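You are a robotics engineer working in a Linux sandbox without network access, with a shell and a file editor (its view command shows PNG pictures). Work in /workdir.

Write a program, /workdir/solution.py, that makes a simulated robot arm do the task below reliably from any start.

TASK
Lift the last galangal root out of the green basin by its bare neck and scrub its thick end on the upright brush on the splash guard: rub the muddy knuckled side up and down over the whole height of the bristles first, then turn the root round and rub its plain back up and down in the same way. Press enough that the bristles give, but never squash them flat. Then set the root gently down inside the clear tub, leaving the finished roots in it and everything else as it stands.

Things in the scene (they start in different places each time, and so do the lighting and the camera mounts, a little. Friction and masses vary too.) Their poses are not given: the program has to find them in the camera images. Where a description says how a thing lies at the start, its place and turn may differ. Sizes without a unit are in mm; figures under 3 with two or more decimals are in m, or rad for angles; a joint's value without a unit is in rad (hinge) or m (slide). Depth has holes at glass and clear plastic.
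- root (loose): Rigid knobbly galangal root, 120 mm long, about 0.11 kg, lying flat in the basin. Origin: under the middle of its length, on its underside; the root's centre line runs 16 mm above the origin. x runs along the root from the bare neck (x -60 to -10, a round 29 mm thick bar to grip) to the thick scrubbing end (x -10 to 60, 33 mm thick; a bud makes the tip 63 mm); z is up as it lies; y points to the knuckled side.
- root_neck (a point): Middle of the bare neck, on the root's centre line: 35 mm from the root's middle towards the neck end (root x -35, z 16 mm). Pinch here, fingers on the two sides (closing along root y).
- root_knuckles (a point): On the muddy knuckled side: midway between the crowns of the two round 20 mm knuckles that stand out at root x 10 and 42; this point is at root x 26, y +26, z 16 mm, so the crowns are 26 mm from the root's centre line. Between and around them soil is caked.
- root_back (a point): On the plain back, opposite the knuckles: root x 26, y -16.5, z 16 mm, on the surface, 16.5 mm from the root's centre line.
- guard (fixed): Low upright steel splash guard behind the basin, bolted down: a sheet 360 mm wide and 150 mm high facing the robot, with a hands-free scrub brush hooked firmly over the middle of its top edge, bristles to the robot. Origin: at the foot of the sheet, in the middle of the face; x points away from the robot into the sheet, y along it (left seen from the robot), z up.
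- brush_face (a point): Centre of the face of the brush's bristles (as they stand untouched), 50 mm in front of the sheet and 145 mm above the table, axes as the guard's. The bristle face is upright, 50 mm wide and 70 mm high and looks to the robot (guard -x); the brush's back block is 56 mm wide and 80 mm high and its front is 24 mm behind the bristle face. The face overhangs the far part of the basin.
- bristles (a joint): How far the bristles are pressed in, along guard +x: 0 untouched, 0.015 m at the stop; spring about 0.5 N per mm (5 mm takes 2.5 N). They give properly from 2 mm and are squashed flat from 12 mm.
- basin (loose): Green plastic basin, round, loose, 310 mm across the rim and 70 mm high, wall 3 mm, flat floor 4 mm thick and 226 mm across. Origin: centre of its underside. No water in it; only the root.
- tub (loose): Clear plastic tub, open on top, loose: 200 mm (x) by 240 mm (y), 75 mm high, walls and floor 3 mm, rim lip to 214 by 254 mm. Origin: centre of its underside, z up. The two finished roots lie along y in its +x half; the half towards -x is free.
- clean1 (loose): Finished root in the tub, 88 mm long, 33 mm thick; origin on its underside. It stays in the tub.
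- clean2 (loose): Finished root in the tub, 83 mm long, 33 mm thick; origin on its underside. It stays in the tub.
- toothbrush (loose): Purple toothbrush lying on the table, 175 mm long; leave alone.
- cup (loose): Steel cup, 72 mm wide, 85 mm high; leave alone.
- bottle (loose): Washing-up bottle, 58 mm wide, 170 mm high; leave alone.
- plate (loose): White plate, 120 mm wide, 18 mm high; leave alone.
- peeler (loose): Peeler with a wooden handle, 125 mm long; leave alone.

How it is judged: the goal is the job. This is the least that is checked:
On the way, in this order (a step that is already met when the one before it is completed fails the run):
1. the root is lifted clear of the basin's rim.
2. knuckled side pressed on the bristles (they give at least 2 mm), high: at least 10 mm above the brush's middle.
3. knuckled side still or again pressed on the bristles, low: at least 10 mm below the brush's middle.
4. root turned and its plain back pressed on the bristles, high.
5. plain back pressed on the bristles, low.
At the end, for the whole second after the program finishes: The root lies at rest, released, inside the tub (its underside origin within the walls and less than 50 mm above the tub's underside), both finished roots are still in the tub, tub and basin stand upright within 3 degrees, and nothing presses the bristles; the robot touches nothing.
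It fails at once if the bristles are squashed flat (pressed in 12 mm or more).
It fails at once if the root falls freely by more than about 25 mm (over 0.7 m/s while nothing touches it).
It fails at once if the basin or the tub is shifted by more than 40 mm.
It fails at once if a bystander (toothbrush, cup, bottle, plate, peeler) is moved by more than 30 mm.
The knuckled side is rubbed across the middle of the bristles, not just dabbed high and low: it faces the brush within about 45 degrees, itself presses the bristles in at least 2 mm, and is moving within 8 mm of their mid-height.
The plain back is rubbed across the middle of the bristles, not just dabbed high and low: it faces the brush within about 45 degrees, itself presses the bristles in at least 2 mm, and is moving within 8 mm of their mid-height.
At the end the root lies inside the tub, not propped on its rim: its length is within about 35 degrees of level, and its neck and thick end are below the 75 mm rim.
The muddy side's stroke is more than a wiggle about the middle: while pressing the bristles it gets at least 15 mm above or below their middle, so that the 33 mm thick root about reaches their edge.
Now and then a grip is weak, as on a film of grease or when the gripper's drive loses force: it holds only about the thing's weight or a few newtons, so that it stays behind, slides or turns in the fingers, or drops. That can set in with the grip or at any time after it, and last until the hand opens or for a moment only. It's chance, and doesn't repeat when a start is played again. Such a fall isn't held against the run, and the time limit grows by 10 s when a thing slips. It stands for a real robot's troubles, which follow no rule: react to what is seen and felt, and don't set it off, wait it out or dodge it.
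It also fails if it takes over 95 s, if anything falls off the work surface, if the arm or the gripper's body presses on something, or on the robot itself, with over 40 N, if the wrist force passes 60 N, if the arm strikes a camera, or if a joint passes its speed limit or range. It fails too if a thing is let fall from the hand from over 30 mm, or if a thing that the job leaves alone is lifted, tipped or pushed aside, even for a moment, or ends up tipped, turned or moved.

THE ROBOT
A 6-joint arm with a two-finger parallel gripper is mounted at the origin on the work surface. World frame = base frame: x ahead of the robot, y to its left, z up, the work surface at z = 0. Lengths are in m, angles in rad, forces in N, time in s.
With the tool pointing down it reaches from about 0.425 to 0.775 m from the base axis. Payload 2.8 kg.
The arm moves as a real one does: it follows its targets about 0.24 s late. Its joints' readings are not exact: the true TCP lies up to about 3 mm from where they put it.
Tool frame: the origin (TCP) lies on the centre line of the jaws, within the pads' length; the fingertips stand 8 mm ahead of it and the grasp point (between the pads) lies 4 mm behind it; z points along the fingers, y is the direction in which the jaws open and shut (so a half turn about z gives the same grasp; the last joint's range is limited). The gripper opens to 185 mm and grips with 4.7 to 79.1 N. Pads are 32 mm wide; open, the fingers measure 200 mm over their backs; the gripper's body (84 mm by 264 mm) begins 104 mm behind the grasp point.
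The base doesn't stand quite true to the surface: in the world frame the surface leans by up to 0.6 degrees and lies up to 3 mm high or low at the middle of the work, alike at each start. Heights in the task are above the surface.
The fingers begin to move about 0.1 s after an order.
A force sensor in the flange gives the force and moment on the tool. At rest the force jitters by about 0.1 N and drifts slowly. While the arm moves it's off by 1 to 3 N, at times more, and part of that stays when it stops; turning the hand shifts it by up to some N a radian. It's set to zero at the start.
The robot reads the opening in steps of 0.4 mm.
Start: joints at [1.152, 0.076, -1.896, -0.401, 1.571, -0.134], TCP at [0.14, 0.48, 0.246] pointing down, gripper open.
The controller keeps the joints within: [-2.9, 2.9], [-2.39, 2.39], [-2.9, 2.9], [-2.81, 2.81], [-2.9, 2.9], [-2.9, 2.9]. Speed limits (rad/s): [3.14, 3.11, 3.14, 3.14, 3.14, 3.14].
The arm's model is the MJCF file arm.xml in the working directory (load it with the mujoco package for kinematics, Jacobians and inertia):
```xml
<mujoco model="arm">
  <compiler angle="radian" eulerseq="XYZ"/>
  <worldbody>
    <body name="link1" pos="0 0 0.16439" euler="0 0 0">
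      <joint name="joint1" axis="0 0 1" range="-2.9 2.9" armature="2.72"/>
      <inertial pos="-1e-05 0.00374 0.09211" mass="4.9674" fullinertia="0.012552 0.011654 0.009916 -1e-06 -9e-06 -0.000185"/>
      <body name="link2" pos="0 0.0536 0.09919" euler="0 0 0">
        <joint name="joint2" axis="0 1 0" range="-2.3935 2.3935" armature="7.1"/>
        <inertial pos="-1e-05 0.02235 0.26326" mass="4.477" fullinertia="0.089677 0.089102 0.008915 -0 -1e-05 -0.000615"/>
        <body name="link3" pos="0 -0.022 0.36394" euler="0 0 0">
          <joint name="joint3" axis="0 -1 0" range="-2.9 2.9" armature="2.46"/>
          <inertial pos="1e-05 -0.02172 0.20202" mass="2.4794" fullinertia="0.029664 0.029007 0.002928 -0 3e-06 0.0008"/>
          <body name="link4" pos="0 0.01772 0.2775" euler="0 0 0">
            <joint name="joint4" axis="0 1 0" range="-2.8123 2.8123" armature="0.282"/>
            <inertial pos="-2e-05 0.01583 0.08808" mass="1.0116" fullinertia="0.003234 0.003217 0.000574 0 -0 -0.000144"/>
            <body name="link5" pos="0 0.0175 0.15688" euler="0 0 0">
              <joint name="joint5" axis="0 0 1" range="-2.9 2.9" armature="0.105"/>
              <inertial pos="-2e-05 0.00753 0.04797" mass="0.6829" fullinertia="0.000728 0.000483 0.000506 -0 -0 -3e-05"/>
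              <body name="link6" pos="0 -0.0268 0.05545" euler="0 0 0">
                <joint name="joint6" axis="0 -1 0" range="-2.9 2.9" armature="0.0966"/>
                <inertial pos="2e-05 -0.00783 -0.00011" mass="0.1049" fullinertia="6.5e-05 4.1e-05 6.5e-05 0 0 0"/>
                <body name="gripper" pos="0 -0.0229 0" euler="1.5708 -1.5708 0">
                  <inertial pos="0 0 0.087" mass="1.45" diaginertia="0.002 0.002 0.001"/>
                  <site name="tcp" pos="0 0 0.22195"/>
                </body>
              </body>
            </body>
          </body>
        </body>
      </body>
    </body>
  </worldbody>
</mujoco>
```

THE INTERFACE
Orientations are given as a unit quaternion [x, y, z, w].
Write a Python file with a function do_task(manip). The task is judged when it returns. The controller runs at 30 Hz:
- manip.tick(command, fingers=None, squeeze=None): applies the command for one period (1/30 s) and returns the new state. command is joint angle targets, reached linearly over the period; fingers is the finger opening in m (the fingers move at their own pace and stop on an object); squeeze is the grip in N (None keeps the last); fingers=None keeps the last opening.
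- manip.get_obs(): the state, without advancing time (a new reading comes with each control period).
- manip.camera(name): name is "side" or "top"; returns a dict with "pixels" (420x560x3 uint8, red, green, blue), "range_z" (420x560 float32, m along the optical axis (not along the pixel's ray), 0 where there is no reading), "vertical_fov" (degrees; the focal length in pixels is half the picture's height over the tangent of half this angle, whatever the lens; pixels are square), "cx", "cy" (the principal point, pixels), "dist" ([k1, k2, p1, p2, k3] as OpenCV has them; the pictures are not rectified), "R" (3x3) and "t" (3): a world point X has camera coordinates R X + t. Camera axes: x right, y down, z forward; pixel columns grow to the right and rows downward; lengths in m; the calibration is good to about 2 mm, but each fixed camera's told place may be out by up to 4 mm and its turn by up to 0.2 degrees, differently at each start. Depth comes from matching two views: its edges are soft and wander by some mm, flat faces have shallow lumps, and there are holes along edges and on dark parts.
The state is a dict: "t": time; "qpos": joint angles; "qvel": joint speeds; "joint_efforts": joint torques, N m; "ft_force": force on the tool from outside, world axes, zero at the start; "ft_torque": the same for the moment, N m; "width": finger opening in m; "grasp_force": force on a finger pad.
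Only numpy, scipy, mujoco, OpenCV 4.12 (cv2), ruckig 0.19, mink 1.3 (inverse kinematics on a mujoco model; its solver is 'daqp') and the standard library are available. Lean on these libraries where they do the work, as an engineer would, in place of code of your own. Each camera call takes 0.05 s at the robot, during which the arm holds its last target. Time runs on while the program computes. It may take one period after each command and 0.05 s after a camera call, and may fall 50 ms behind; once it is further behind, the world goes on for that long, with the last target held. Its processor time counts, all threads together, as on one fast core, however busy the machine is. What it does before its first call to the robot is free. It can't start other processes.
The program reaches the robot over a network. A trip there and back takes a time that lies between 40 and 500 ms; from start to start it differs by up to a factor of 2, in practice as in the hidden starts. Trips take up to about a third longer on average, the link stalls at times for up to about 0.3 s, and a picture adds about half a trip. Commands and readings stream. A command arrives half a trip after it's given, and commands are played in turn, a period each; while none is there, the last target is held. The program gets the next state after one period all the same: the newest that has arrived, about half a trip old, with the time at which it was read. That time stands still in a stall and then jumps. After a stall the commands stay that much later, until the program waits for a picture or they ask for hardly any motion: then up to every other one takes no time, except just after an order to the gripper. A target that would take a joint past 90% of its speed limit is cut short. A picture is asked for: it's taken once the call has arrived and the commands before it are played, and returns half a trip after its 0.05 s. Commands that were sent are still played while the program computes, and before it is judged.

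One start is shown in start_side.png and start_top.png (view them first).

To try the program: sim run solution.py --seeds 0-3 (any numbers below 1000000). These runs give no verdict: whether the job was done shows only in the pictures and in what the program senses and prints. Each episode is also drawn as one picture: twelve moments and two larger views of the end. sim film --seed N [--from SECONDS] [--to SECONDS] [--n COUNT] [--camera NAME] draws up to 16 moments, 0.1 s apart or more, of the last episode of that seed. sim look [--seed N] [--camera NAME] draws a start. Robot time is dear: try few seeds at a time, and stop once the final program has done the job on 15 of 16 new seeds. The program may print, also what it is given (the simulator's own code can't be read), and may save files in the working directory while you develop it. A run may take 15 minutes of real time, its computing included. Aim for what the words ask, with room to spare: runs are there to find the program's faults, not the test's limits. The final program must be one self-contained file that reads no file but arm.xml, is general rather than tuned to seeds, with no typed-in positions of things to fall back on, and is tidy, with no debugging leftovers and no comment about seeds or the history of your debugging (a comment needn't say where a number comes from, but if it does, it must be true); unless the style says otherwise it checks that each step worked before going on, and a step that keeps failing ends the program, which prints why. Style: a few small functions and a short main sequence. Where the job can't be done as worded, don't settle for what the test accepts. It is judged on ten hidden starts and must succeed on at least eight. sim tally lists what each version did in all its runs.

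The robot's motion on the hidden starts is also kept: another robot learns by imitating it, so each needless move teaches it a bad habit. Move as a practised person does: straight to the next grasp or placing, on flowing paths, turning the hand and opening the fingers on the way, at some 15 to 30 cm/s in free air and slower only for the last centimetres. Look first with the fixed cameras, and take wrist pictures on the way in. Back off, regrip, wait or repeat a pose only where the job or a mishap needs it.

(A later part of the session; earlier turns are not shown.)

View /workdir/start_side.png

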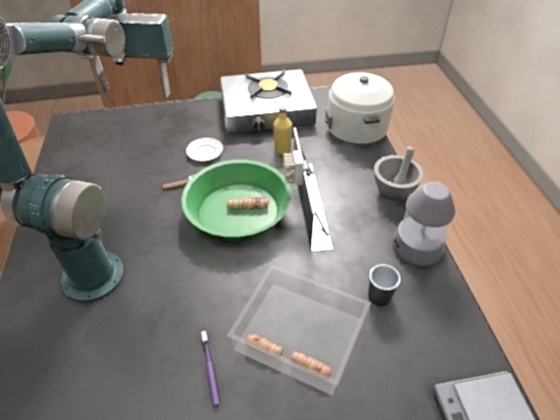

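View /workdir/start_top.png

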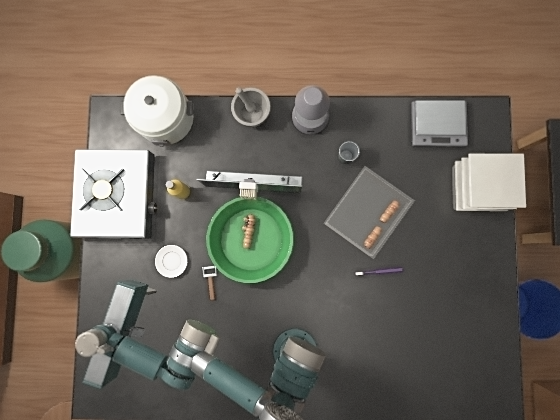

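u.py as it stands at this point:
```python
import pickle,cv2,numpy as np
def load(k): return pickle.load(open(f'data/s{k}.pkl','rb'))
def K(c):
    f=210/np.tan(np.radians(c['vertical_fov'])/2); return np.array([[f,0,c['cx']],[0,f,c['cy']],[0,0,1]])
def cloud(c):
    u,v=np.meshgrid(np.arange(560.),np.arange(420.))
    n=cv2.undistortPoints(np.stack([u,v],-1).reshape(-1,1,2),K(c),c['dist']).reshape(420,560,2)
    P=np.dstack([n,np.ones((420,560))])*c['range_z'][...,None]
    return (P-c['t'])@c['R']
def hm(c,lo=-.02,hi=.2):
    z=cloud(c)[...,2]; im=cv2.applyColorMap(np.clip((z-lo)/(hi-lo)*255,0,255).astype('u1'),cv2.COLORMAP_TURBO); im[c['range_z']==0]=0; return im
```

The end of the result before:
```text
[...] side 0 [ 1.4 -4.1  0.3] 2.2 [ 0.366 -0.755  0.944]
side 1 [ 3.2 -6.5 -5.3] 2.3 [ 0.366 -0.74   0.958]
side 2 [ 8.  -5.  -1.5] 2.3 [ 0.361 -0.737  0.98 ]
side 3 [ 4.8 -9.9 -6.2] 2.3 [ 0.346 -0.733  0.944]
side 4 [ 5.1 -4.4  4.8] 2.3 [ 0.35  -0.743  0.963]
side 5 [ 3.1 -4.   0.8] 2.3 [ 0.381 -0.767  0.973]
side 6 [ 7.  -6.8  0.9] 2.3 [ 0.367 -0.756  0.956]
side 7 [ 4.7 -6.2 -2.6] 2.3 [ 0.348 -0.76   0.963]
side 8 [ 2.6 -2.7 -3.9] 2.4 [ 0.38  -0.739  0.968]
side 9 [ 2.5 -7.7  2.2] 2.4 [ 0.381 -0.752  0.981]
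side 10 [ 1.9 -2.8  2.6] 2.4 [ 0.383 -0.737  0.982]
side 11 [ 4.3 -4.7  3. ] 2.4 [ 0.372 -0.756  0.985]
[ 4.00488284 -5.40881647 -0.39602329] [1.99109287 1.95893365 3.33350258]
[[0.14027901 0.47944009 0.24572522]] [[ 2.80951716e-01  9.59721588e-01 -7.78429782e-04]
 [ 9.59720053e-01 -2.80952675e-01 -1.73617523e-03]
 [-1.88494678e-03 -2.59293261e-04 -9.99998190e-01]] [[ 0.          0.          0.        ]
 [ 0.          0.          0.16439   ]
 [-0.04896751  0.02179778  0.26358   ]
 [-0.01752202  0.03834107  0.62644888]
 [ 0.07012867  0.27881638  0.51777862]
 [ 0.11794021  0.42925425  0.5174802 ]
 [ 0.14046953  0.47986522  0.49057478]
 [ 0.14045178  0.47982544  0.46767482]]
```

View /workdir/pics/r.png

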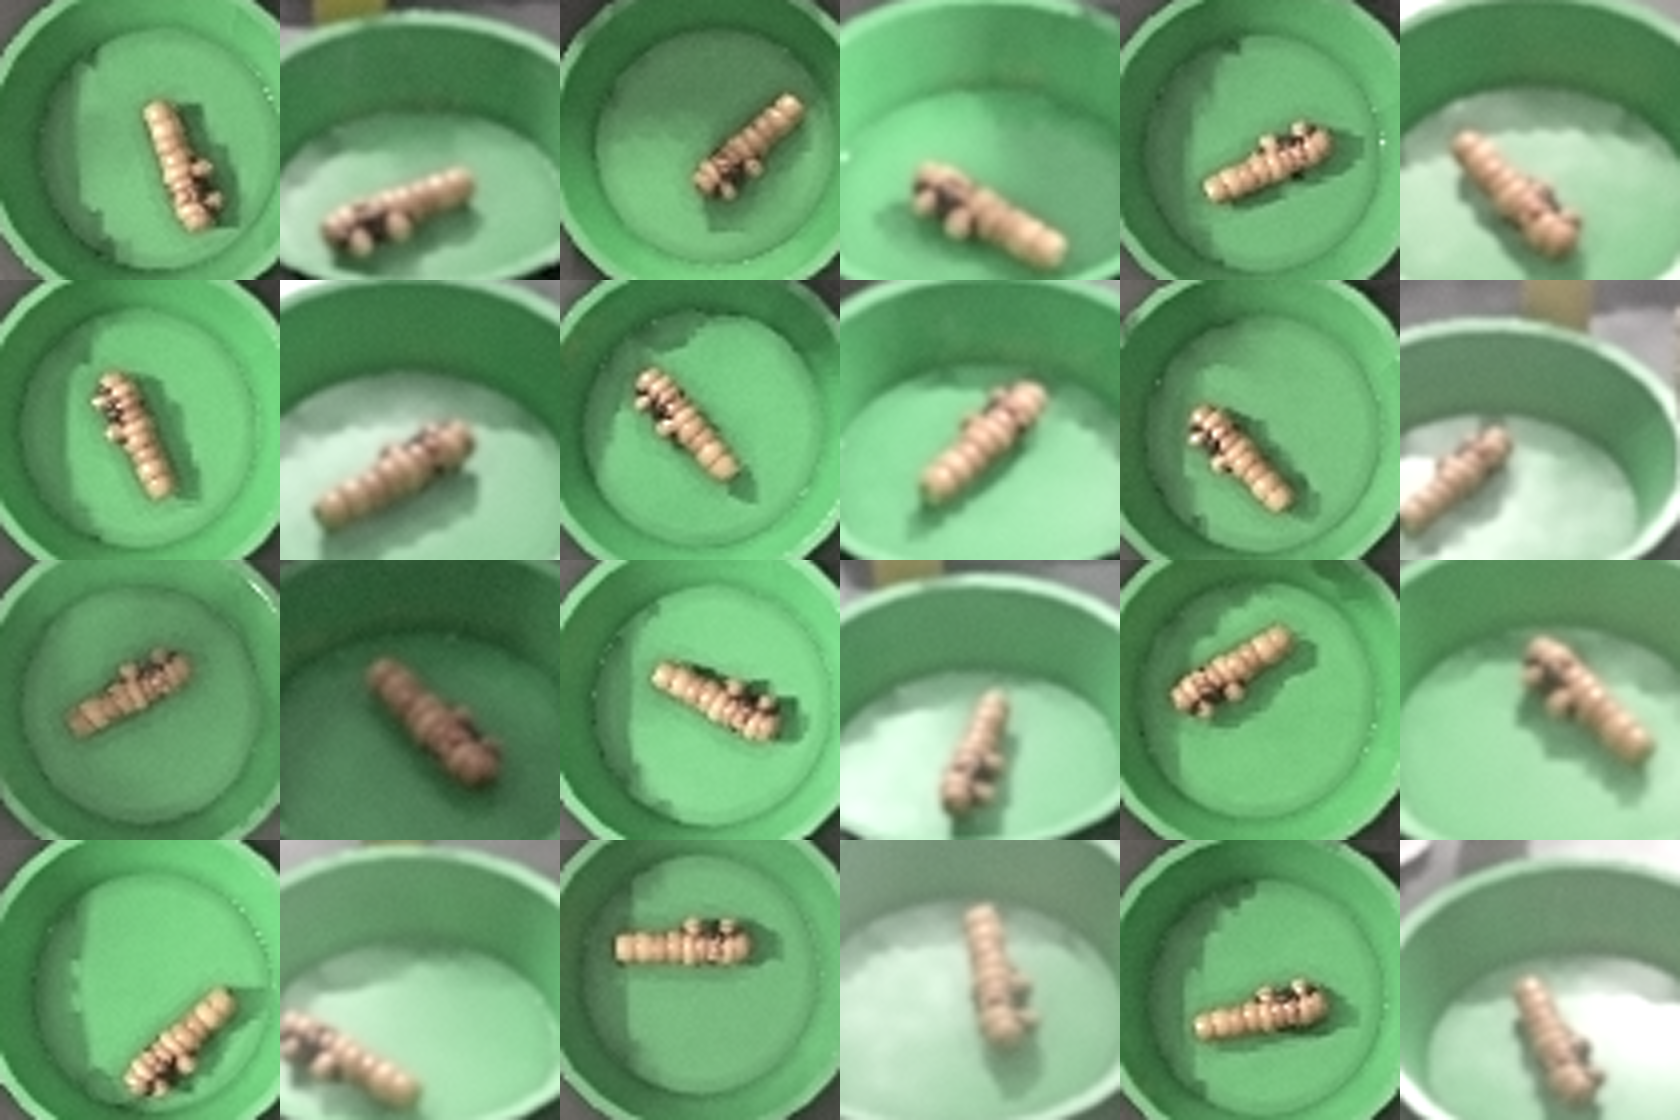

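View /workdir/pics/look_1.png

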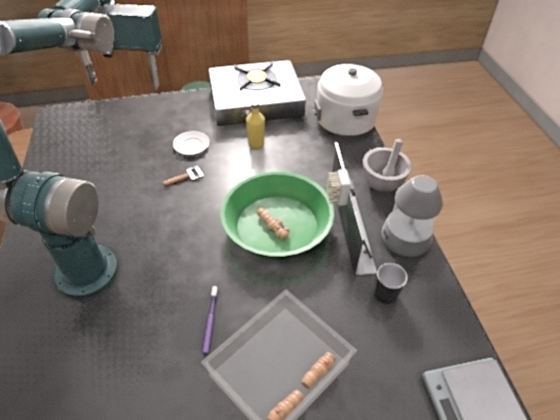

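```bash
cd /workdir; cat > p1.py <<'E'
"""Scrub the galangal root on the brush, knuckles first, and lay it in the tub."""
from types import SimpleNamespace

import cv2
import mink
import mujoco
import numpy as np
from scipy.optimize import least_squares
from scipy.spatial.transform import Rotation
from scipy.special import expit

cv2.setNumThreads(1)
UP = np.array([0.0, 0.0, 1.0])

# The root as a chain of balls (x, y, z, radius), from the middle of its centre line.
BALLS = 1e-3 * np.array(
    [(x, 0, 0, 14.5) for x in range(-47, -10, 7)]
    + [(x, 0, 0, 16.5) for x in range(2, 46, 7)]
    + [(53, 0, 0, 10), (10, 16, 0, 10), (42, 16, 0, 10)])
NECK = np.array([-0.036, 0.0, 0.0])
ROOT_RADIUS, BASIN_FLOOR, TUB_FLOOR = 0.016, 0.004, 0.003
BRUSH_HEIGHT, BRUSH_DEPTH = 0.145, 0.050


class Failure(Exception):
    """A step cannot be done."""


def turn(axis, angle):
    return Rotation.from_euler(axis, angle).as_matrix()


def heading(v):
    return np.arctan2(v[1], v[0])


def along(angle):
    return np.array([np.cos(angle), np.sin(angle), 0.0])


# ---------------------------------------------------------------- seeing

class Camera:
    """A fixed camera. Its points have z measured from the work surface."""

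    def __init__(self, name, shot):
        self.name = name
        rows, cols = shot["range_z"].shape
        focal = rows / 2 / np.tan(np.radians(shot["vertical_fov"]) / 2)
        lens = np.array([[focal, 0, shot["cx"]], [0, focal, shot["cy"]], [0, 0, 1]])
        grid = np.dstack(np.meshgrid(np.arange(cols), np.arange(rows))).astype(np.float32)
        flat = cv2.undistortPoints(grid.reshape(-1, 1, 2), lens, shot["dist"])
        rays = np.dstack([flat.reshape(rows, cols, 2), np.ones((rows, cols))]) @ shot["R"]
        eye = -shot["R"].T @ shot["t"]
        pts = (eye + rays * shot["range_z"][..., None])[::3, ::3][shot["range_z"][::3, ::3] > 0]
        pts = pts[(abs(pts[:, 2]) < 0.025) & (np.hypot(pts[:, 0], pts[:, 1]) < 0.8)]
        for _ in range(4):
            basis = np.c_[pts[:, :2], np.ones(len(pts))]
            plane = np.linalg.lstsq(basis, pts[:, 2], rcond=None)[0]
            error = pts[:, 2] - basis @ plane
            pts = pts[abs(error) < 2.5 * error.std()]
        self.slope = plane[:2]
        rays[..., 2] -= rays[..., :2] @ self.slope
        eye[2] -= eye[:2] @ self.slope + plane[2]
        self.rays, self.eye = rays, eye

    def view(self, shot):
        """Points, depth validity and redness (root > 0, grey = 0, basin < 0) per pixel."""
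        red, green, blue = cv2.split(shot["pixels"].astype(np.float32))
        redness = (red - green) / (red + green + 20)
        return SimpleNamespace(
            eye=self.eye, rays=self.rays, valid=shot["range_z"] > 0, redness=redness,
            tan=(redness > 0.05) & (green > blue),
            points=self.eye + self.rays * shot["range_z"][..., None])


def blobs(mask, least):
    """The mask's connected parts with at least so many pixels, largest first."""
    _, labels, stats, _ = cv2.connectedComponentsWithStats(mask.astype(np.uint8), connectivity=4)
    area = stats[1:, cv2.CC_STAT_AREA]
    return (labels == i + 1 for i in np.argsort(-area) if area[i] >= least)


def largest(mask, least, name):
    for blob in blobs(mask, least):
        return blob
    raise Failure(f"cannot see the {name}")


def grow(mask, pixels):
    return cv2.dilate(mask.astype(np.uint8), np.ones((2 * pixels + 1,) * 2, np.uint8)) > 0


def on_level(view, mask, height):
    """Where the rays of the masked pixels cross a level plane."""
    rays = view.rays[mask]
    return view.eye + rays * ((height - view.eye[2]) / rays[:, 2:])


def near(view, centre, radius):
    return view.valid & (np.linalg.norm(view.points[..., :len(centre)] - centre, axis=2) < radius)


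def find_basin(top):
    z = top.points[..., 2]
    green = largest((top.redness < -0.08) & top.valid & (z > -0.02) & (z < 0.1), 1500, "basin")
    rim = on_level(top, green, 0.07)[:, :2].astype(np.float32)
    return np.array(cv2.minEnclosingCircle(rim)[0])


def find_brush(views, basin):
    """The centre of the bristle face and the heading of the guard's x axis."""
    tops, sheets = [], []
    for view in views:
        z = view.points[..., 2]
        block = largest(near(view, basin, 0.25) & (z > 0.165) & (z < 0.2), 100, "brush")
        tops.append(view.points[block & (z > 0.175)].mean(0)[:2])
        pts = view.points[near(view, tops[-1], 0.17) & (z > 0.095) & (z < 0.15)][:, :2]
        sheets.append(pts[np.linalg.norm(pts - tops[-1], axis=1) > 0.06] - tops[-1])
    sheet, yaw = np.vstack(sheets), heading(tops[0] - basin)
    for band in (0.06, 0.025, 0.012):
        depth = sheet @ along(yaw)[:2]
        inliers = sheet[abs(depth - np.median(depth)) < band]
        normal = np.linalg.eigh(np.cov(inliers.T))[1][:, 0]
        yaw = heading(normal * np.sign(normal @ along(yaw)[:2]))
    setback = np.median(inliers @ along(yaw)[:2])
    face = np.mean(tops, 0) + (setback - BRUSH_DEPTH) * along(yaw)[:2]
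    return SimpleNamespace(face=np.r_[face, BRUSH_HEIGHT], yaw=yaw, dbg=(tops, [np.median(s@along(yaw)[:2]) for s in sheets]))


def find_tub(top):
    """Fit the tub's outline to the hole it leaves in the depth picture."""
    hole = largest(cv2.erode((~top.valid).astype(np.uint8), np.ones((3, 3))), 1500, "tub")
    outline = on_level(top, grow(hole, 1), 0.075)[:, :2]
    signs = np.array([(1, 1), (1, -1), (-1, 1), (-1, -1)])
    ways = along_all = np.array([along(a)[:2] for a in np.linspace(0, 2 * np.pi, 48, endpoint=False)]).T
    extent = (outline @ ways).max(0)

    def misfit(p):
        spin = turn("z", p[2])[:2, :2].T
        rim = p[:2] + signs * (0.107, 0.127) @ spin
        foot = p[:2] + signs * (0.100, 0.120) @ spin
        foot += (top.eye[:2] - foot) * 0.075 / top.eye[2]
        return (np.vstack([rim, foot]) @ ways).max(0) - extent

    centre, _, angle = cv2.minAreaRect(outline.astype(np.float32))
    fits = [least_squares(misfit, [*centre, np.radians(angle + a)], loss="soft_l1", f_scale=0.002)
            for a in (0, 90)]
    fit = min(fits, key=lambda f: f.cost)
    centre, yaw = fit.x[:2], fit.x[2]
    finished = top.points[top.tan & near(top, centre, 0.12)][:, :2]
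    if len(finished) < 50:
        raise Failure("cannot see the finished roots in the tub")
    if (finished.mean(0) - centre) @ along(yaw)[:2] < 0:
        yaw += np.pi
    return SimpleNamespace(centre=centre, yaw=yaw, finished=finished, dbg=([f.cost for f in fits],(finished.mean(0) - centre)@turn('z',yaw)[:2,:2]))


def root_evidence(view, mask):
    """Rays around the root's pixels, how far the root covers each, and its surface points."""
    ground = np.minimum(cv2.erode(view.redness, np.ones((5, 5))), 0)
    cover = np.clip((view.redness - ground) / (0.11 - ground), 0, 1) * grow(mask, 2)
    points = view.points[mask & view.valid]
    hidden = ~mask & view.valid & (view.points[..., 2] > points[:, 2].max() + 0.005)
    patch = grow(mask, 5) & ~hidden
    rays = view.rays[patch]
    return SimpleNamespace(eye=view.eye, rays=rays / np.linalg.norm(rays, axis=1)[:, None],
                           cover=cover[patch], points=points[::3])


def fit_root(evidence, middle, axes, spread):
    """Refine a root pose; spread is the doubt in its place (world) and turn (own axes)."""
    spread = np.r_[spread, 0.002, 0.002, 0.002]

    def unpack(p):
        p = p * spread
        return middle + p[:3], axes @ Rotation.from_rotvec(p[3:6]).as_matrix(), p[6:]

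    def misfit(p):
        place, spin, disagreement = unpack(p)
        errors = [0.5 * p]
        for seen, sign in zip(evidence, (1, -1)):
            balls = place + sign * disagreement + BALLS[:, :3] @ spin.T
            sight = balls - seen.eye
            miss = np.sqrt(np.maximum((sight ** 2).sum(1) - (seen.rays @ sight.T) ** 2, 0))
            errors.append(expit(-(miss - BALLS[:, 3]).min(1) / 0.0012) - seen.cover)
            gap = np.linalg.norm(seen.points[:, None] - balls, axis=2) - BALLS[:, 3]
            errors.append(gap.min(1) / 0.025)
        return np.concatenate(errors)

    fit = least_squares(misfit, np.zeros(9), ftol=2e-3, max_nfev=20)
    place, spin, d = unpack(fit.x)
    return SimpleNamespace(middle=place, axes=spin, cost=fit.cost, d=d)


def find_root(views, masks, undisturbed):
    """The pose of the lying root; after a mishap it may be rolled or aslant."""
    evidence = [root_evidence(v, m) for v, m in zip(views, masks) if (m & v.valid).sum() > 60]
    if not evidence:
        raise Failure("cannot see the root")
    points = np.vstack([e.points for e in evidence])
    middle = points.mean(0) - 0.008 * UP
    axis = np.linalg.eigh(np.cov(points.T))[1][:, 2]
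    spread, rolls = [0.02, 0.02, 0.01, 0.6, 0.3, 0.3], (0, np.pi)
    if undisturbed:
        middle[2], axis[2] = BASIN_FLOOR + ROOT_RADIUS, 0
        spread, rolls = [0.02, 0.02, 0.0005, 0.05, 0.005, 0.3], (0,)
    guesses = [turn("ZYX", [heading(a), -np.arcsin(a[2]), r]) for a in (axis, -axis) for r in rolls]
    fits=[fit_root(evidence, middle, g, spread) for g in guesses]
    b=min(fits, key=lambda f: f.cost); b.dbg=[round(f.cost,1) for f in fits]
    return b
E
cat > t1.py <<'E'
from p1 import *
from u import load,K
import time
np.set_printoptions(precision=3,suppress=True,linewidth=200)
ims=[]
for k in range(12):
    d=load(k);t=time.process_time()
    cams=[Camera(n,d[n][0]) for n in('top','side')]
    views=[c.view(d[c.name][0]) for c in cams];t1=time.process_time()
    b=find_basin(views[0]);br=find_brush(views,b);tub=find_tub(views[0]);t2=time.process_time()
    masks=[v.tan&near(v,b,0.13)&(v.points[...,2]<.06) for v in views]
    r=find_root(views,masks,True);t3=time.process_time()
    r2=find_root(views,masks,False)
    Rg=turn('z',br.yaw)
    print(k,'basin',b,'brush',br.face,round(np.degrees(br.yaw),1),'rel',(np.r_[b,0]-br.face)@Rg,br.dbg[0][0]-br.dbg[0][1],np.array(br.dbg[1]),'t',np.diff([t,t1,t2,t3]))
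    print('   tub',tub.centre,round(np.degrees(tub.yaw)),np.array(tub.dbg[0])*1e3,tub.dbg[1])
    for q in(r,r2):print('   root',q.middle,Rotation.from_matrix(q.axes).as_euler('ZYX',degrees=True),np.array(q.dbg),q.d, 'neck r',np.hypot(*(q.middle+q.axes@NECK)[:2]).round(3), 'off',np.hypot(*(q.middle[:2]-b)).round(3))
E
OMP_NUM_THREADS=1 python t1.py
```

```text
0 basin [0.512 0.228] brush [0.642 0.199 0.145] -7.1 rel [-0.133  0.013 -0.145] [0.006 0.012] [0.026 0.024] t [0.075 0.046 0.087]
   tub [ 0.418 -0.203] 278 [0.871 0.143] [ 0.069 -0.   ]
   root [0.493 0.209 0.02 ] [-159.818    0.028    5.424] [34.  51.3] [0.002 0.    0.001] neck r 0.572 off 0.027
   root [0.493 0.209 0.019] [-158.257   -1.357   37.025] [31.5 31.7 39.3 39.3] [ 0.002 -0.     0.001] neck r 0.571 off 0.027
1 basin [0.498 0.127] brush [0.639 0.138 0.145] 5.9 rel [-0.141  0.003 -0.145] [-0.004  0.014] [0.029 0.027] t [0.064 0.044 0.066]
   tub [ 0.546 -0.236] 127 [0.893 0.178] [0.066 0.003]
   root [0.497 0.092 0.02 ] [130.403   0.188   3.283] [29.2 48.8] [-0.001  0.003 -0.   ] neck r 0.525 off 0.034
   root [0.497 0.092 0.019] [129.686   3.669  19.733] [27.2 28.7 36.7 36.8] [-0.001  0.002 -0.   ] neck r 0.524 off 0.034
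2 basin [0.529 0.059] brush [0.664 0.04  0.145] -5.4 rel [-0.136  0.006 -0.145] [0.009 0.004] [0.022 0.027] t [0.051 0.043 0.086]
   tub [ 0.454 -0.354] 304 [0.922 0.274] [0.066 0.002]
   root [0.514 0.057 0.02 ] [-63.964  -0.216  -4.586] [48.5 27.3] [ 0.001 -0.003  0.   ] neck r 0.506 off 0.016
   root [0.515 0.058 0.019] [-64.16   -3.142 -25.291] [33.  33.3 25.1 27.1] [ 0.001 -0.003 -0.   ] neck r 0.507 off 0.015
3 basin [0.476 0.03 ] brush [0.62  0.035 0.145] 1.2 rel [-0.144 -0.002 -0.145] [0.003 0.004] [0.022 0.024] t [0.05  0.045 0.065]
   tub [ 0.543 -0.315] 39 [0.319 0.95 ] [0.065 0.003]
   root [0.471 0.036 0.02 ] [26.629  0.142 -9.925] [71.8 53.8] [-0.002 -0.004  0.   ] neck r 0.439 off 0.008
   root [0.471 0.038 0.019] [ 29.67    4.909 131.005] [55.7 55.4 46.8 46.4] [-0.002 -0.004  0.001] neck r 0.44 off 0.01
4 basin [0.507 0.121] brush [0.649 0.113 0.145] -3.0 rel [-0.142  0.    -0.145] [0.003 0.013] [0.023 0.024] t [0.052 0.044 0.061]
   tub [ 0.448 -0.204] 349 [0.907 0.191] [0.065 0.001]
   root [0.509 0.137 0.02 ] [40.436  0.046 -4.283] [49.2 30.3] [-0.001  0.     0.   ] neck r 0.495 off 0.016
   root [0.509 0.138 0.019] [ 42.509   2.346 124.668] [35.3 35.2 28.4 28.2] [-0.001  0.    -0.   ] neck r 0.495 off 0.017
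5 basin [0.501 0.224] brush [0.637 0.208 0.145] -6.5 rel [-0.137  0.001 -0.145] [0.002 0.008] [0.028 0.026] t [0.053 0.044 0.056]
   tub [ 0.636 -0.249] 119 [0.893 0.171] [0.071 0.005]
   root [0.478 0.244 0.02 ] [45.755  0.223 -6.393] [61.7 46.8] [-0.    -0.002  0.001] neck r 0.502 off 0.031
   root [0.478 0.246 0.018] [ 47.186   3.389 -32.368] [48.7 48.7 41.7 41.9] [ 0.    -0.002  0.001] neck r 0.504 off 0.032
6 basin [0.502 0.021] brush [0.632 0.015 0.145] -1.6 rel [-0.13   0.002 -0.145] [0.003 0.005] [0.023 0.025] t [0.049 0.042 0.073]
   tub [ 0.469 -0.303] 332 [0.884 0.195] [0.061 0.002]
   root [0.508 0.035 0.02 ] [-61.008  -0.077  -3.6  ] [41.9 19.6] [-0.002 -0.002 -0.   ] neck r 0.495 off 0.016
   root [0.509 0.035 0.019] [-60.681  -0.793 -21.28 ] [27.7 27.5 18.4 20.1] [-0.002 -0.002 -0.001] neck r 0.495 off 0.016
7 basin [0.476 0.23 ] brush [0.616 0.214 0.145] -3.2 rel [-0.141  0.008 -0.145] [0.004 0.001] [0.029 0.029] t [0.049 0.044 0.107]
   tub [ 0.506 -0.304] 226 [0.24  0.922] [0.067 0.003]
   root [0.478 0.23  0.02 ] [-114.694   -0.511    5.867] [54.9 70.3] [ 0.001 -0.004  0.   ] neck r 0.559 off 0.002
   root [0.48  0.232 0.018] [-111.13   -11.54  -127.462] [40.5 38.4 41.5 58.5] [ 0.001 -0.005  0.   ] neck r 0.559 off 0.005
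8 basin [0.48  0.047] brush [0.61  0.044 0.145] 4.3 rel [-0.13   0.013 -0.145] [ 0.015 -0.001] [0.022 0.028] t [0.05  0.044 0.064]
   tub [ 0.529 -0.365] 171 [0.842 0.078] [0.064 0.002]
   root [0.501 0.073 0.02 ] [118.415   0.321   4.336] [44.7 64.2] [ 0.005 -0.004 -0.   ] neck r 0.52 off 0.034
   root [0.501 0.074 0.019] [117.545   5.211  34.179] [39.2 39.8 47.4 47.4] [ 0.005 -0.004  0.   ] neck r 0.519 off 0.034
9 basin [0.493 0.184] brush [0.624 0.189 0.145] 4.2 rel [-0.131  0.004 -0.145] [0.009 0.016] [0.023 0.026] t [0.051 0.047 0.058]
   tub [ 0.527 -0.324] 41 [0.19  0.875] [0.064 0.002]
   root [0.443 0.157 0.02 ] [134.261   0.297   8.759] [64.8 79.6] [0.002 0.001 0.001] neck r 0.486 off 0.056
   root [0.443 0.158 0.017] [133.324   5.795  38.668] [55.5 57.1 63.6 63.6] [ 0.002 -0.     0.   ] neck r 0.486 off 0.056
10 basin [0.438 0.062] brush [0.574 0.059 0.145] -4.5 rel [-0.136 -0.007 -0.145] [0.007 0.002] [0.023 0.025] t [0.055 0.045 0.057]
   tub [ 0.589 -0.325] 106 [0.881 0.203] [0.067 0.002]
   root [0.462 0.082 0.02 ] [-86.364  -0.125  -2.326] [83.3 97.3] [-0.    -0.     0.001] neck r 0.475 off 0.031
   root [0.462 0.086 0.015] [90.775 19.968 78.953] [57.7 57.8 57.1 58.8] [ 0.001 -0.005  0.001] neck r 0.465 off 0.034
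11 basin [0.5   0.132] brush [0.645 0.106 0.145] -6.4 rel [-0.146  0.01  -0.145] [0.    0.006] [0.025 0.027] t [0.056 0.049 0.088]
   tub [ 0.442 -0.329] 178 [0.823 0.128] [ 0.069 -0.001]
   root [0.485 0.14  0.02 ] [-79.683  -0.641  -9.325] [72. 58.] [-0.002 -0.002  0.001] neck r 0.509 off 0.018
   root [0.486 0.14  0.017] [-79.761  -9.898 125.662] [45.  45.9 43.6 43.4] [-0.003 -0.003  0.001] neck r 0.511 off 0.016
```

```bash
cd /workdir; cat > t2.py <<'E'
from p1 import *
from u import load,K
ims=[]
for k in range(12):
    d=load(k)
    cams=[Camera(n,d[n][0]) for n in('top','side')]
    views=[c.view(d[c.name][0]) for c in cams]
    b=find_basin(views[0])
    masks=[v.tan&near(v,b,0.13)&(v.points[...,2]<.06) for v in views]
    r=find_root(views,masks,True); row=[]
    for v,m,s in zip(views,masks,(1,-1)):
        y,x=[int(np.median(a)) for a in np.nonzero(m)]; sl=np.s_[y-28:y+28,x-28:x+28]
        red=v.redness[sl]
        ground = np.minimum(cv2.erode(v.redness, np.ones((5, 5))), 0)
        cover = np.clip((v.redness - ground) / (0.11 - ground), 0, 1) * grow(m, 2)
        rays=v.rays[sl].reshape(-1,3); rays=rays/np.linalg.norm(rays,axis=1)[:,None]
        sight=r.middle+s*r.d+BALLS[:,:3]@r.axes.T-v.eye
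        miss = np.sqrt(np.maximum((sight ** 2).sum(1) - (rays @ sight.T) ** 2, 0))
        pred=expit(-(miss - BALLS[:, 3]).min(1) / 0.0012).reshape(56,56)
        row+= [np.dstack([np.clip((red+.25)*600,0,255)]*3), np.dstack([m[sl]*255,pred*255,cover[sl]*255])]
    ims.append(cv2.resize(np.hstack(row).astype('u1'),None,fx=4,fy=4,interpolation=cv2.INTER_NEAREST))
cv2.imwrite('pics/r.png',np.vstack([np.hstack(ims[i*2:i*2+2]) for i in range(6)]))
E
python t2.py
```

View /workdir/pics/r.png

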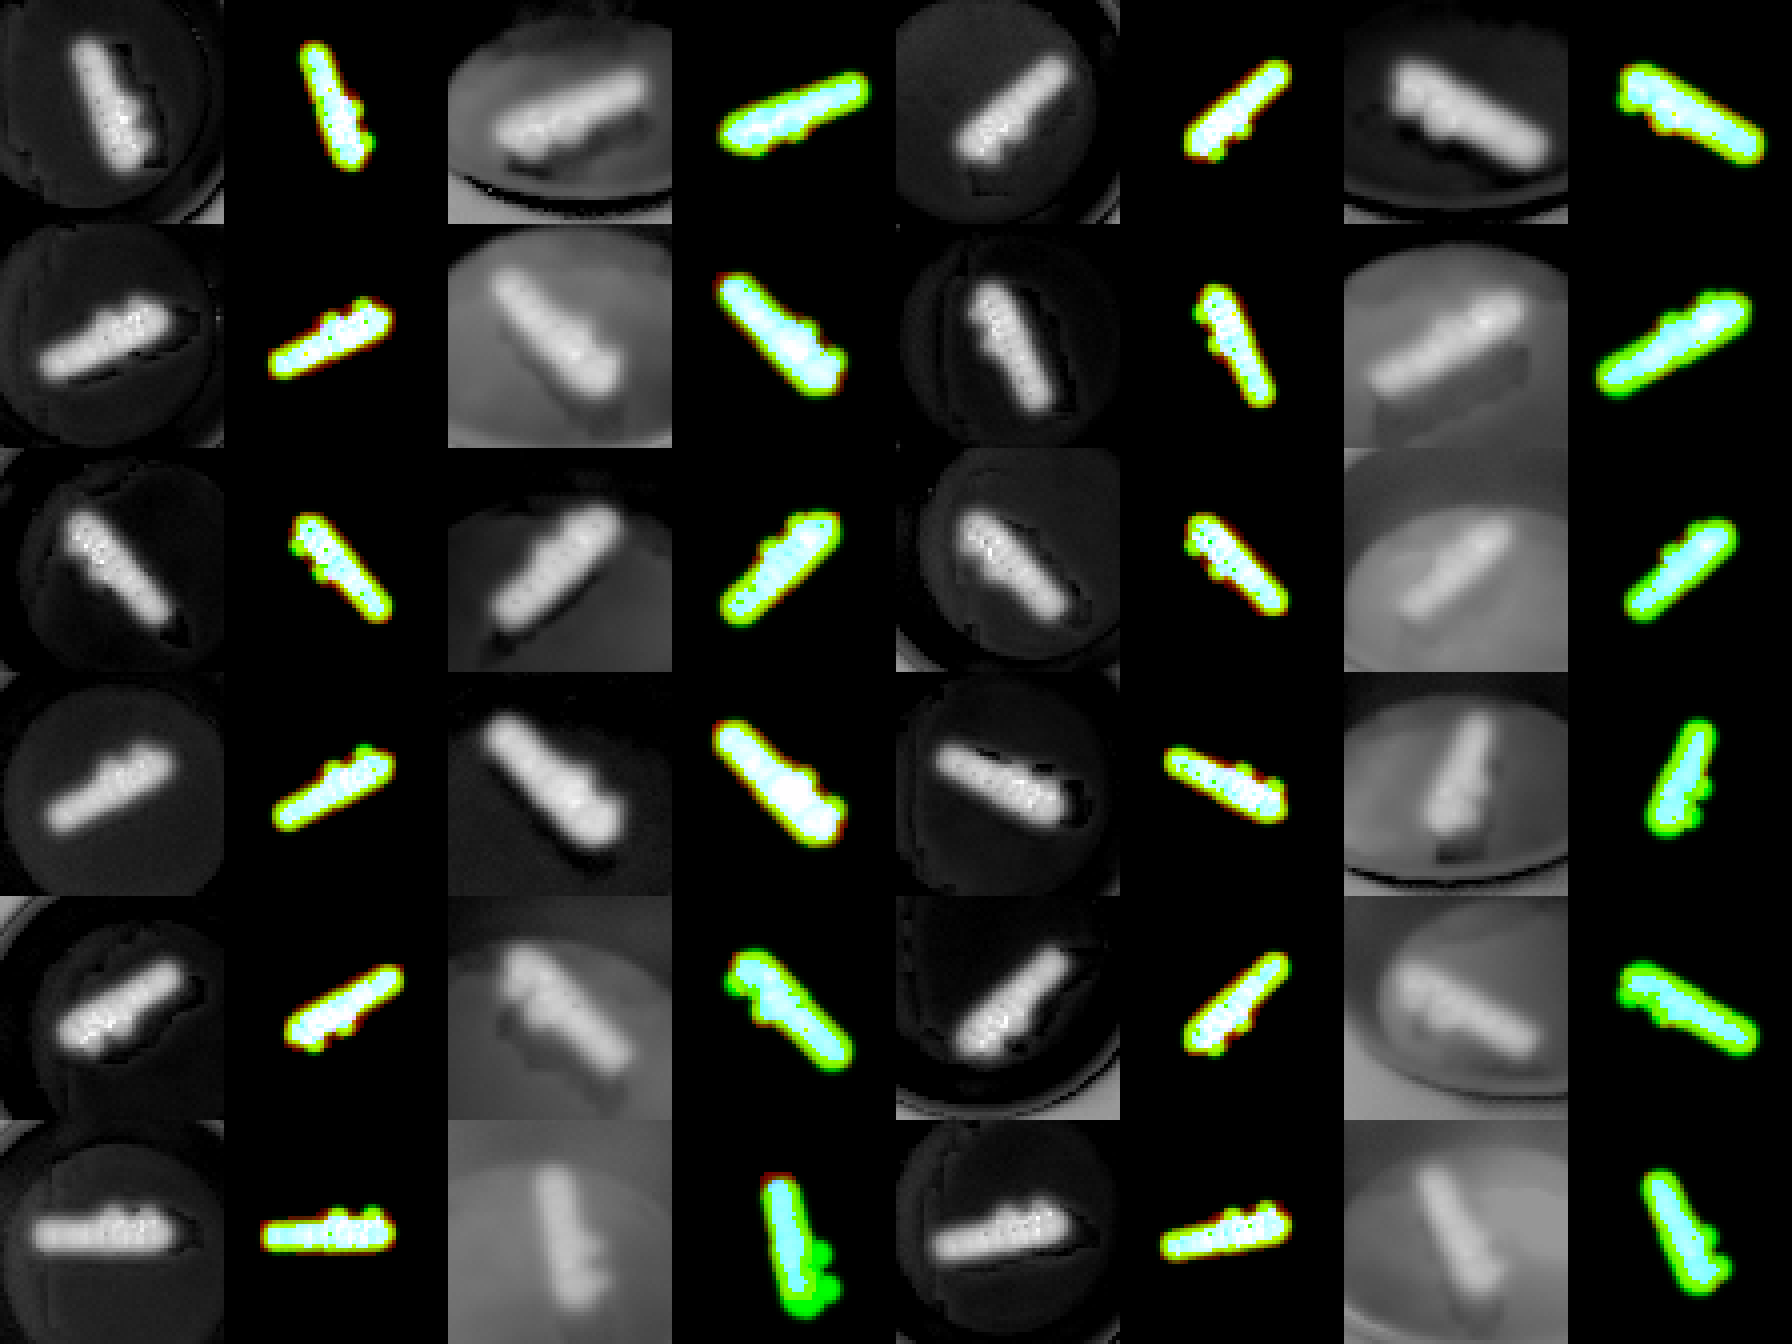

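```bash
cd /workdir; python - <<'E'
s=open('p1.py').read()
s=s.replace("""redness=redness,
            tan=(redness > 0.05) & (green > blue),""","""redness=redness,
            brightness=red + green, tan=(redness > 0.035) & (green > blue - 5),""")
s=s.replace("""    ground = np.minimum(cv2.erode(view.redness, np.ones((5, 5))), 0)
    cover = np.clip((view.redness - ground) / (0.11 - ground), 0, 1) * grow(mask, 2)
""","""    smooth, window = cv2.blur(view.redness, (3, 3)), np.ones((7, 7))
    ground = np.minimum(cv2.erode(smooth, window), 0)
    skin = np.maximum(cv2.dilate(smooth, window), 0.05)
    cover = np.clip((view.redness - ground) / (skin - ground), 0, 1) * grow(mask, 3)
""")
s=s.replace("""    rays = view.rays[patch]
""","""    rays = view.rays[patch]
    shade = view.brightness[mask & view.valid]
    mud = points[shade <= np.percentile(shade, 8)]
""")
s=s.replace("points=points[::3])","points=points[::3], mud=np.median(mud, axis=0))")
s=s.replace("/ 0.0012","/ 0.002")
open('p1.py','w').write(s)
s=open('t1.py').read()
s+="""    print('   mud',[(root_evidence(v,m).mud-r.middle)@r.axes for v,m in zip(views,masks)])
"""
open('t1.py','w').write(s)
E
OMP_NUM_THREADS=1 python t1.py | grep -v -e tub -e basin
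```

```text
   root [0.494 0.21  0.02 ] [-159.059    0.029    0.014] [15.9 31.6] [0.002 0.    0.001] neck r 0.572 off 0.026
   root [0.494 0.209 0.021] [-159.281    0.626    0.102] [15.8 20.  26.7 26.7] [0.002 0.001 0.001] neck r 0.572 off 0.026
   mud [array([0.023, 0.014, 0.012]), array([0.034, 0.016, 0.009])]
   root [0.497 0.091 0.02 ] [131.446  -0.069  -0.489] [13.2 32. ] [-0.001  0.003 -0.   ] neck r 0.525 off 0.035
   root [0.497 0.091 0.02 ] [131.896  -1.455  -4.35 ] [13.1 18.  25.3 25.3] [-0.001  0.003 -0.001] neck r 0.526 off 0.035
   mud [array([0.033, 0.011, 0.011]), array([0.02 , 0.018, 0.011])]
   root [0.514 0.058 0.02 ] [-63.842   0.059  -1.335] [36.7 16.8] [ 0.001 -0.002  0.   ] neck r 0.506 off 0.016
   root [0.514 0.058 0.02 ] [-63.242   1.444  -9.626] [27.7 27.6 16.4 20.2] [ 0.001 -0.003 -0.   ] neck r 0.506 off 0.015
   mud [array([0.033, 0.009, 0.01 ]), array([ 0.017, -0.012,  0.003])]
   root [0.47  0.036 0.02 ] [26.433 -0.059 -2.93 ] [35.3 19.4] [-0.002 -0.004  0.   ] neck r 0.438 off 0.008
   root [0.47  0.036 0.021] [ 26.475  -1.51  -20.293] [27.  26.8 18.2 20.5] [-0.002 -0.004  0.   ] neck r 0.438 off 0.008
   mud [array([0.021, 0.006, 0.01 ]), array([ 0.017, -0.013,  0.007])]
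   root [0.509 0.137 0.02 ] [40.196 -0.179 -1.563] [28.3 12.4] [-0.001  0.    -0.001] neck r 0.495 off 0.016
   root [0.509 0.137 0.02 ] [ 39.747  -2.844 -11.683] [20.5 20.4 11.6 15.2] [-0.001  0.    -0.001] neck r 0.495 off 0.016
   mud [array([0.023, 0.01 , 0.014]), array([-0.002, -0.014,  0.005])]
   root [0.477 0.244 0.02 ] [45.648 -0.128 -1.63 ] [33.6 19. ] [-0.    -0.002  0.   ] neck r 0.502 off 0.031
   root [0.477 0.245 0.019] [ 45.379  -2.521 -16.034] [26.4 26.3 18.2 20.4] [-0.    -0.002 -0.   ] neck r 0.502 off 0.032
   mud [array([0.025, 0.006, 0.011]), array([-0.009, -0.013,  0.004])]
   root [0.509 0.035 0.02 ] [-60.517   0.11   -1.056] [31.2 11.4] [-0.001 -0.002 -0.001] neck r 0.495 off 0.016
   root [0.509 0.035 0.02 ] [-59.884   1.88   -5.338] [23.4 23.2 11.  15. ] [-0.001 -0.002 -0.001] neck r 0.495 off 0.016
   mud [array([0.028, 0.007, 0.013]), array([0.037, 0.005, 0.006])]
   root [0.479 0.231 0.02 ] [-114.718   -0.011    1.466] [12.3 30.4] [ 0.001 -0.004 -0.001] neck r 0.56 off 0.003
   root [0.479 0.231 0.019] [-114.567    0.411   13.911] [12.  14.6 21.7 21.6] [ 0.001 -0.004 -0.001] neck r 0.56 off 0.003
   mud [array([0.033, 0.015, 0.008]), array([0.034, 0.01 , 0.009])]
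   root [0.501 0.073 0.02 ] [119.446  -0.041  -1.209] [16.9 39.1] [ 0.005 -0.003 -0.001] neck r 0.52 off 0.033
   root [0.501 0.073 0.02 ] [119.602  -1.14  -11.781] [16.7 22.6 30.6 30.8] [ 0.005 -0.003 -0.001] neck r 0.52 off 0.033
   mud [array([0.022, 0.009, 0.005]), array([0.024, 0.016, 0.011])]
   root [0.444 0.156 0.02 ] [135.323  -0.04    0.535] [14.9 32.3] [ 0.002  0.002 -0.   ] neck r 0.487 off 0.056
   root [0.444 0.156 0.019] [135.739  -0.752   4.689] [14.8 17.8 25.2 25.5] [ 0.002  0.001 -0.001] neck r 0.487 off 0.056
   mud [array([0.027, 0.012, 0.01 ]), array([0.016, 0.019, 0.012])]
   root [0.461 0.087 0.02 ] [-88.35    0.004  -2.164] [33.5 18.1] [ 0.001 -0.004 -0.   ] neck r 0.476 off 0.033
   root [0.461 0.088 0.021] [-87.585  -0.199 -34.513] [21.8 21.6 16.2 17.4] [ 0.001 -0.005 -0.001] neck r 0.476 off 0.034
   mud [array([0.033, 0.012, 0.014]), array([ 0.036, -0.003,  0.014])]
   root [0.485 0.139 0.02 ] [-78.974   0.016  -3.293] [32.6 15.5] [-0.002 -0.002  0.   ] neck r 0.509 off 0.017
   root [0.485 0.14  0.019] [-78.295   0.764 -26.884] [20.6 20.8 13.6 15.9] [-0.002 -0.003 -0.   ] neck r 0.509 off 0.017
   mud [array([0.028, 0.007, 0.009]), array([ 0.032, -0.   ,  0.009])]
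```

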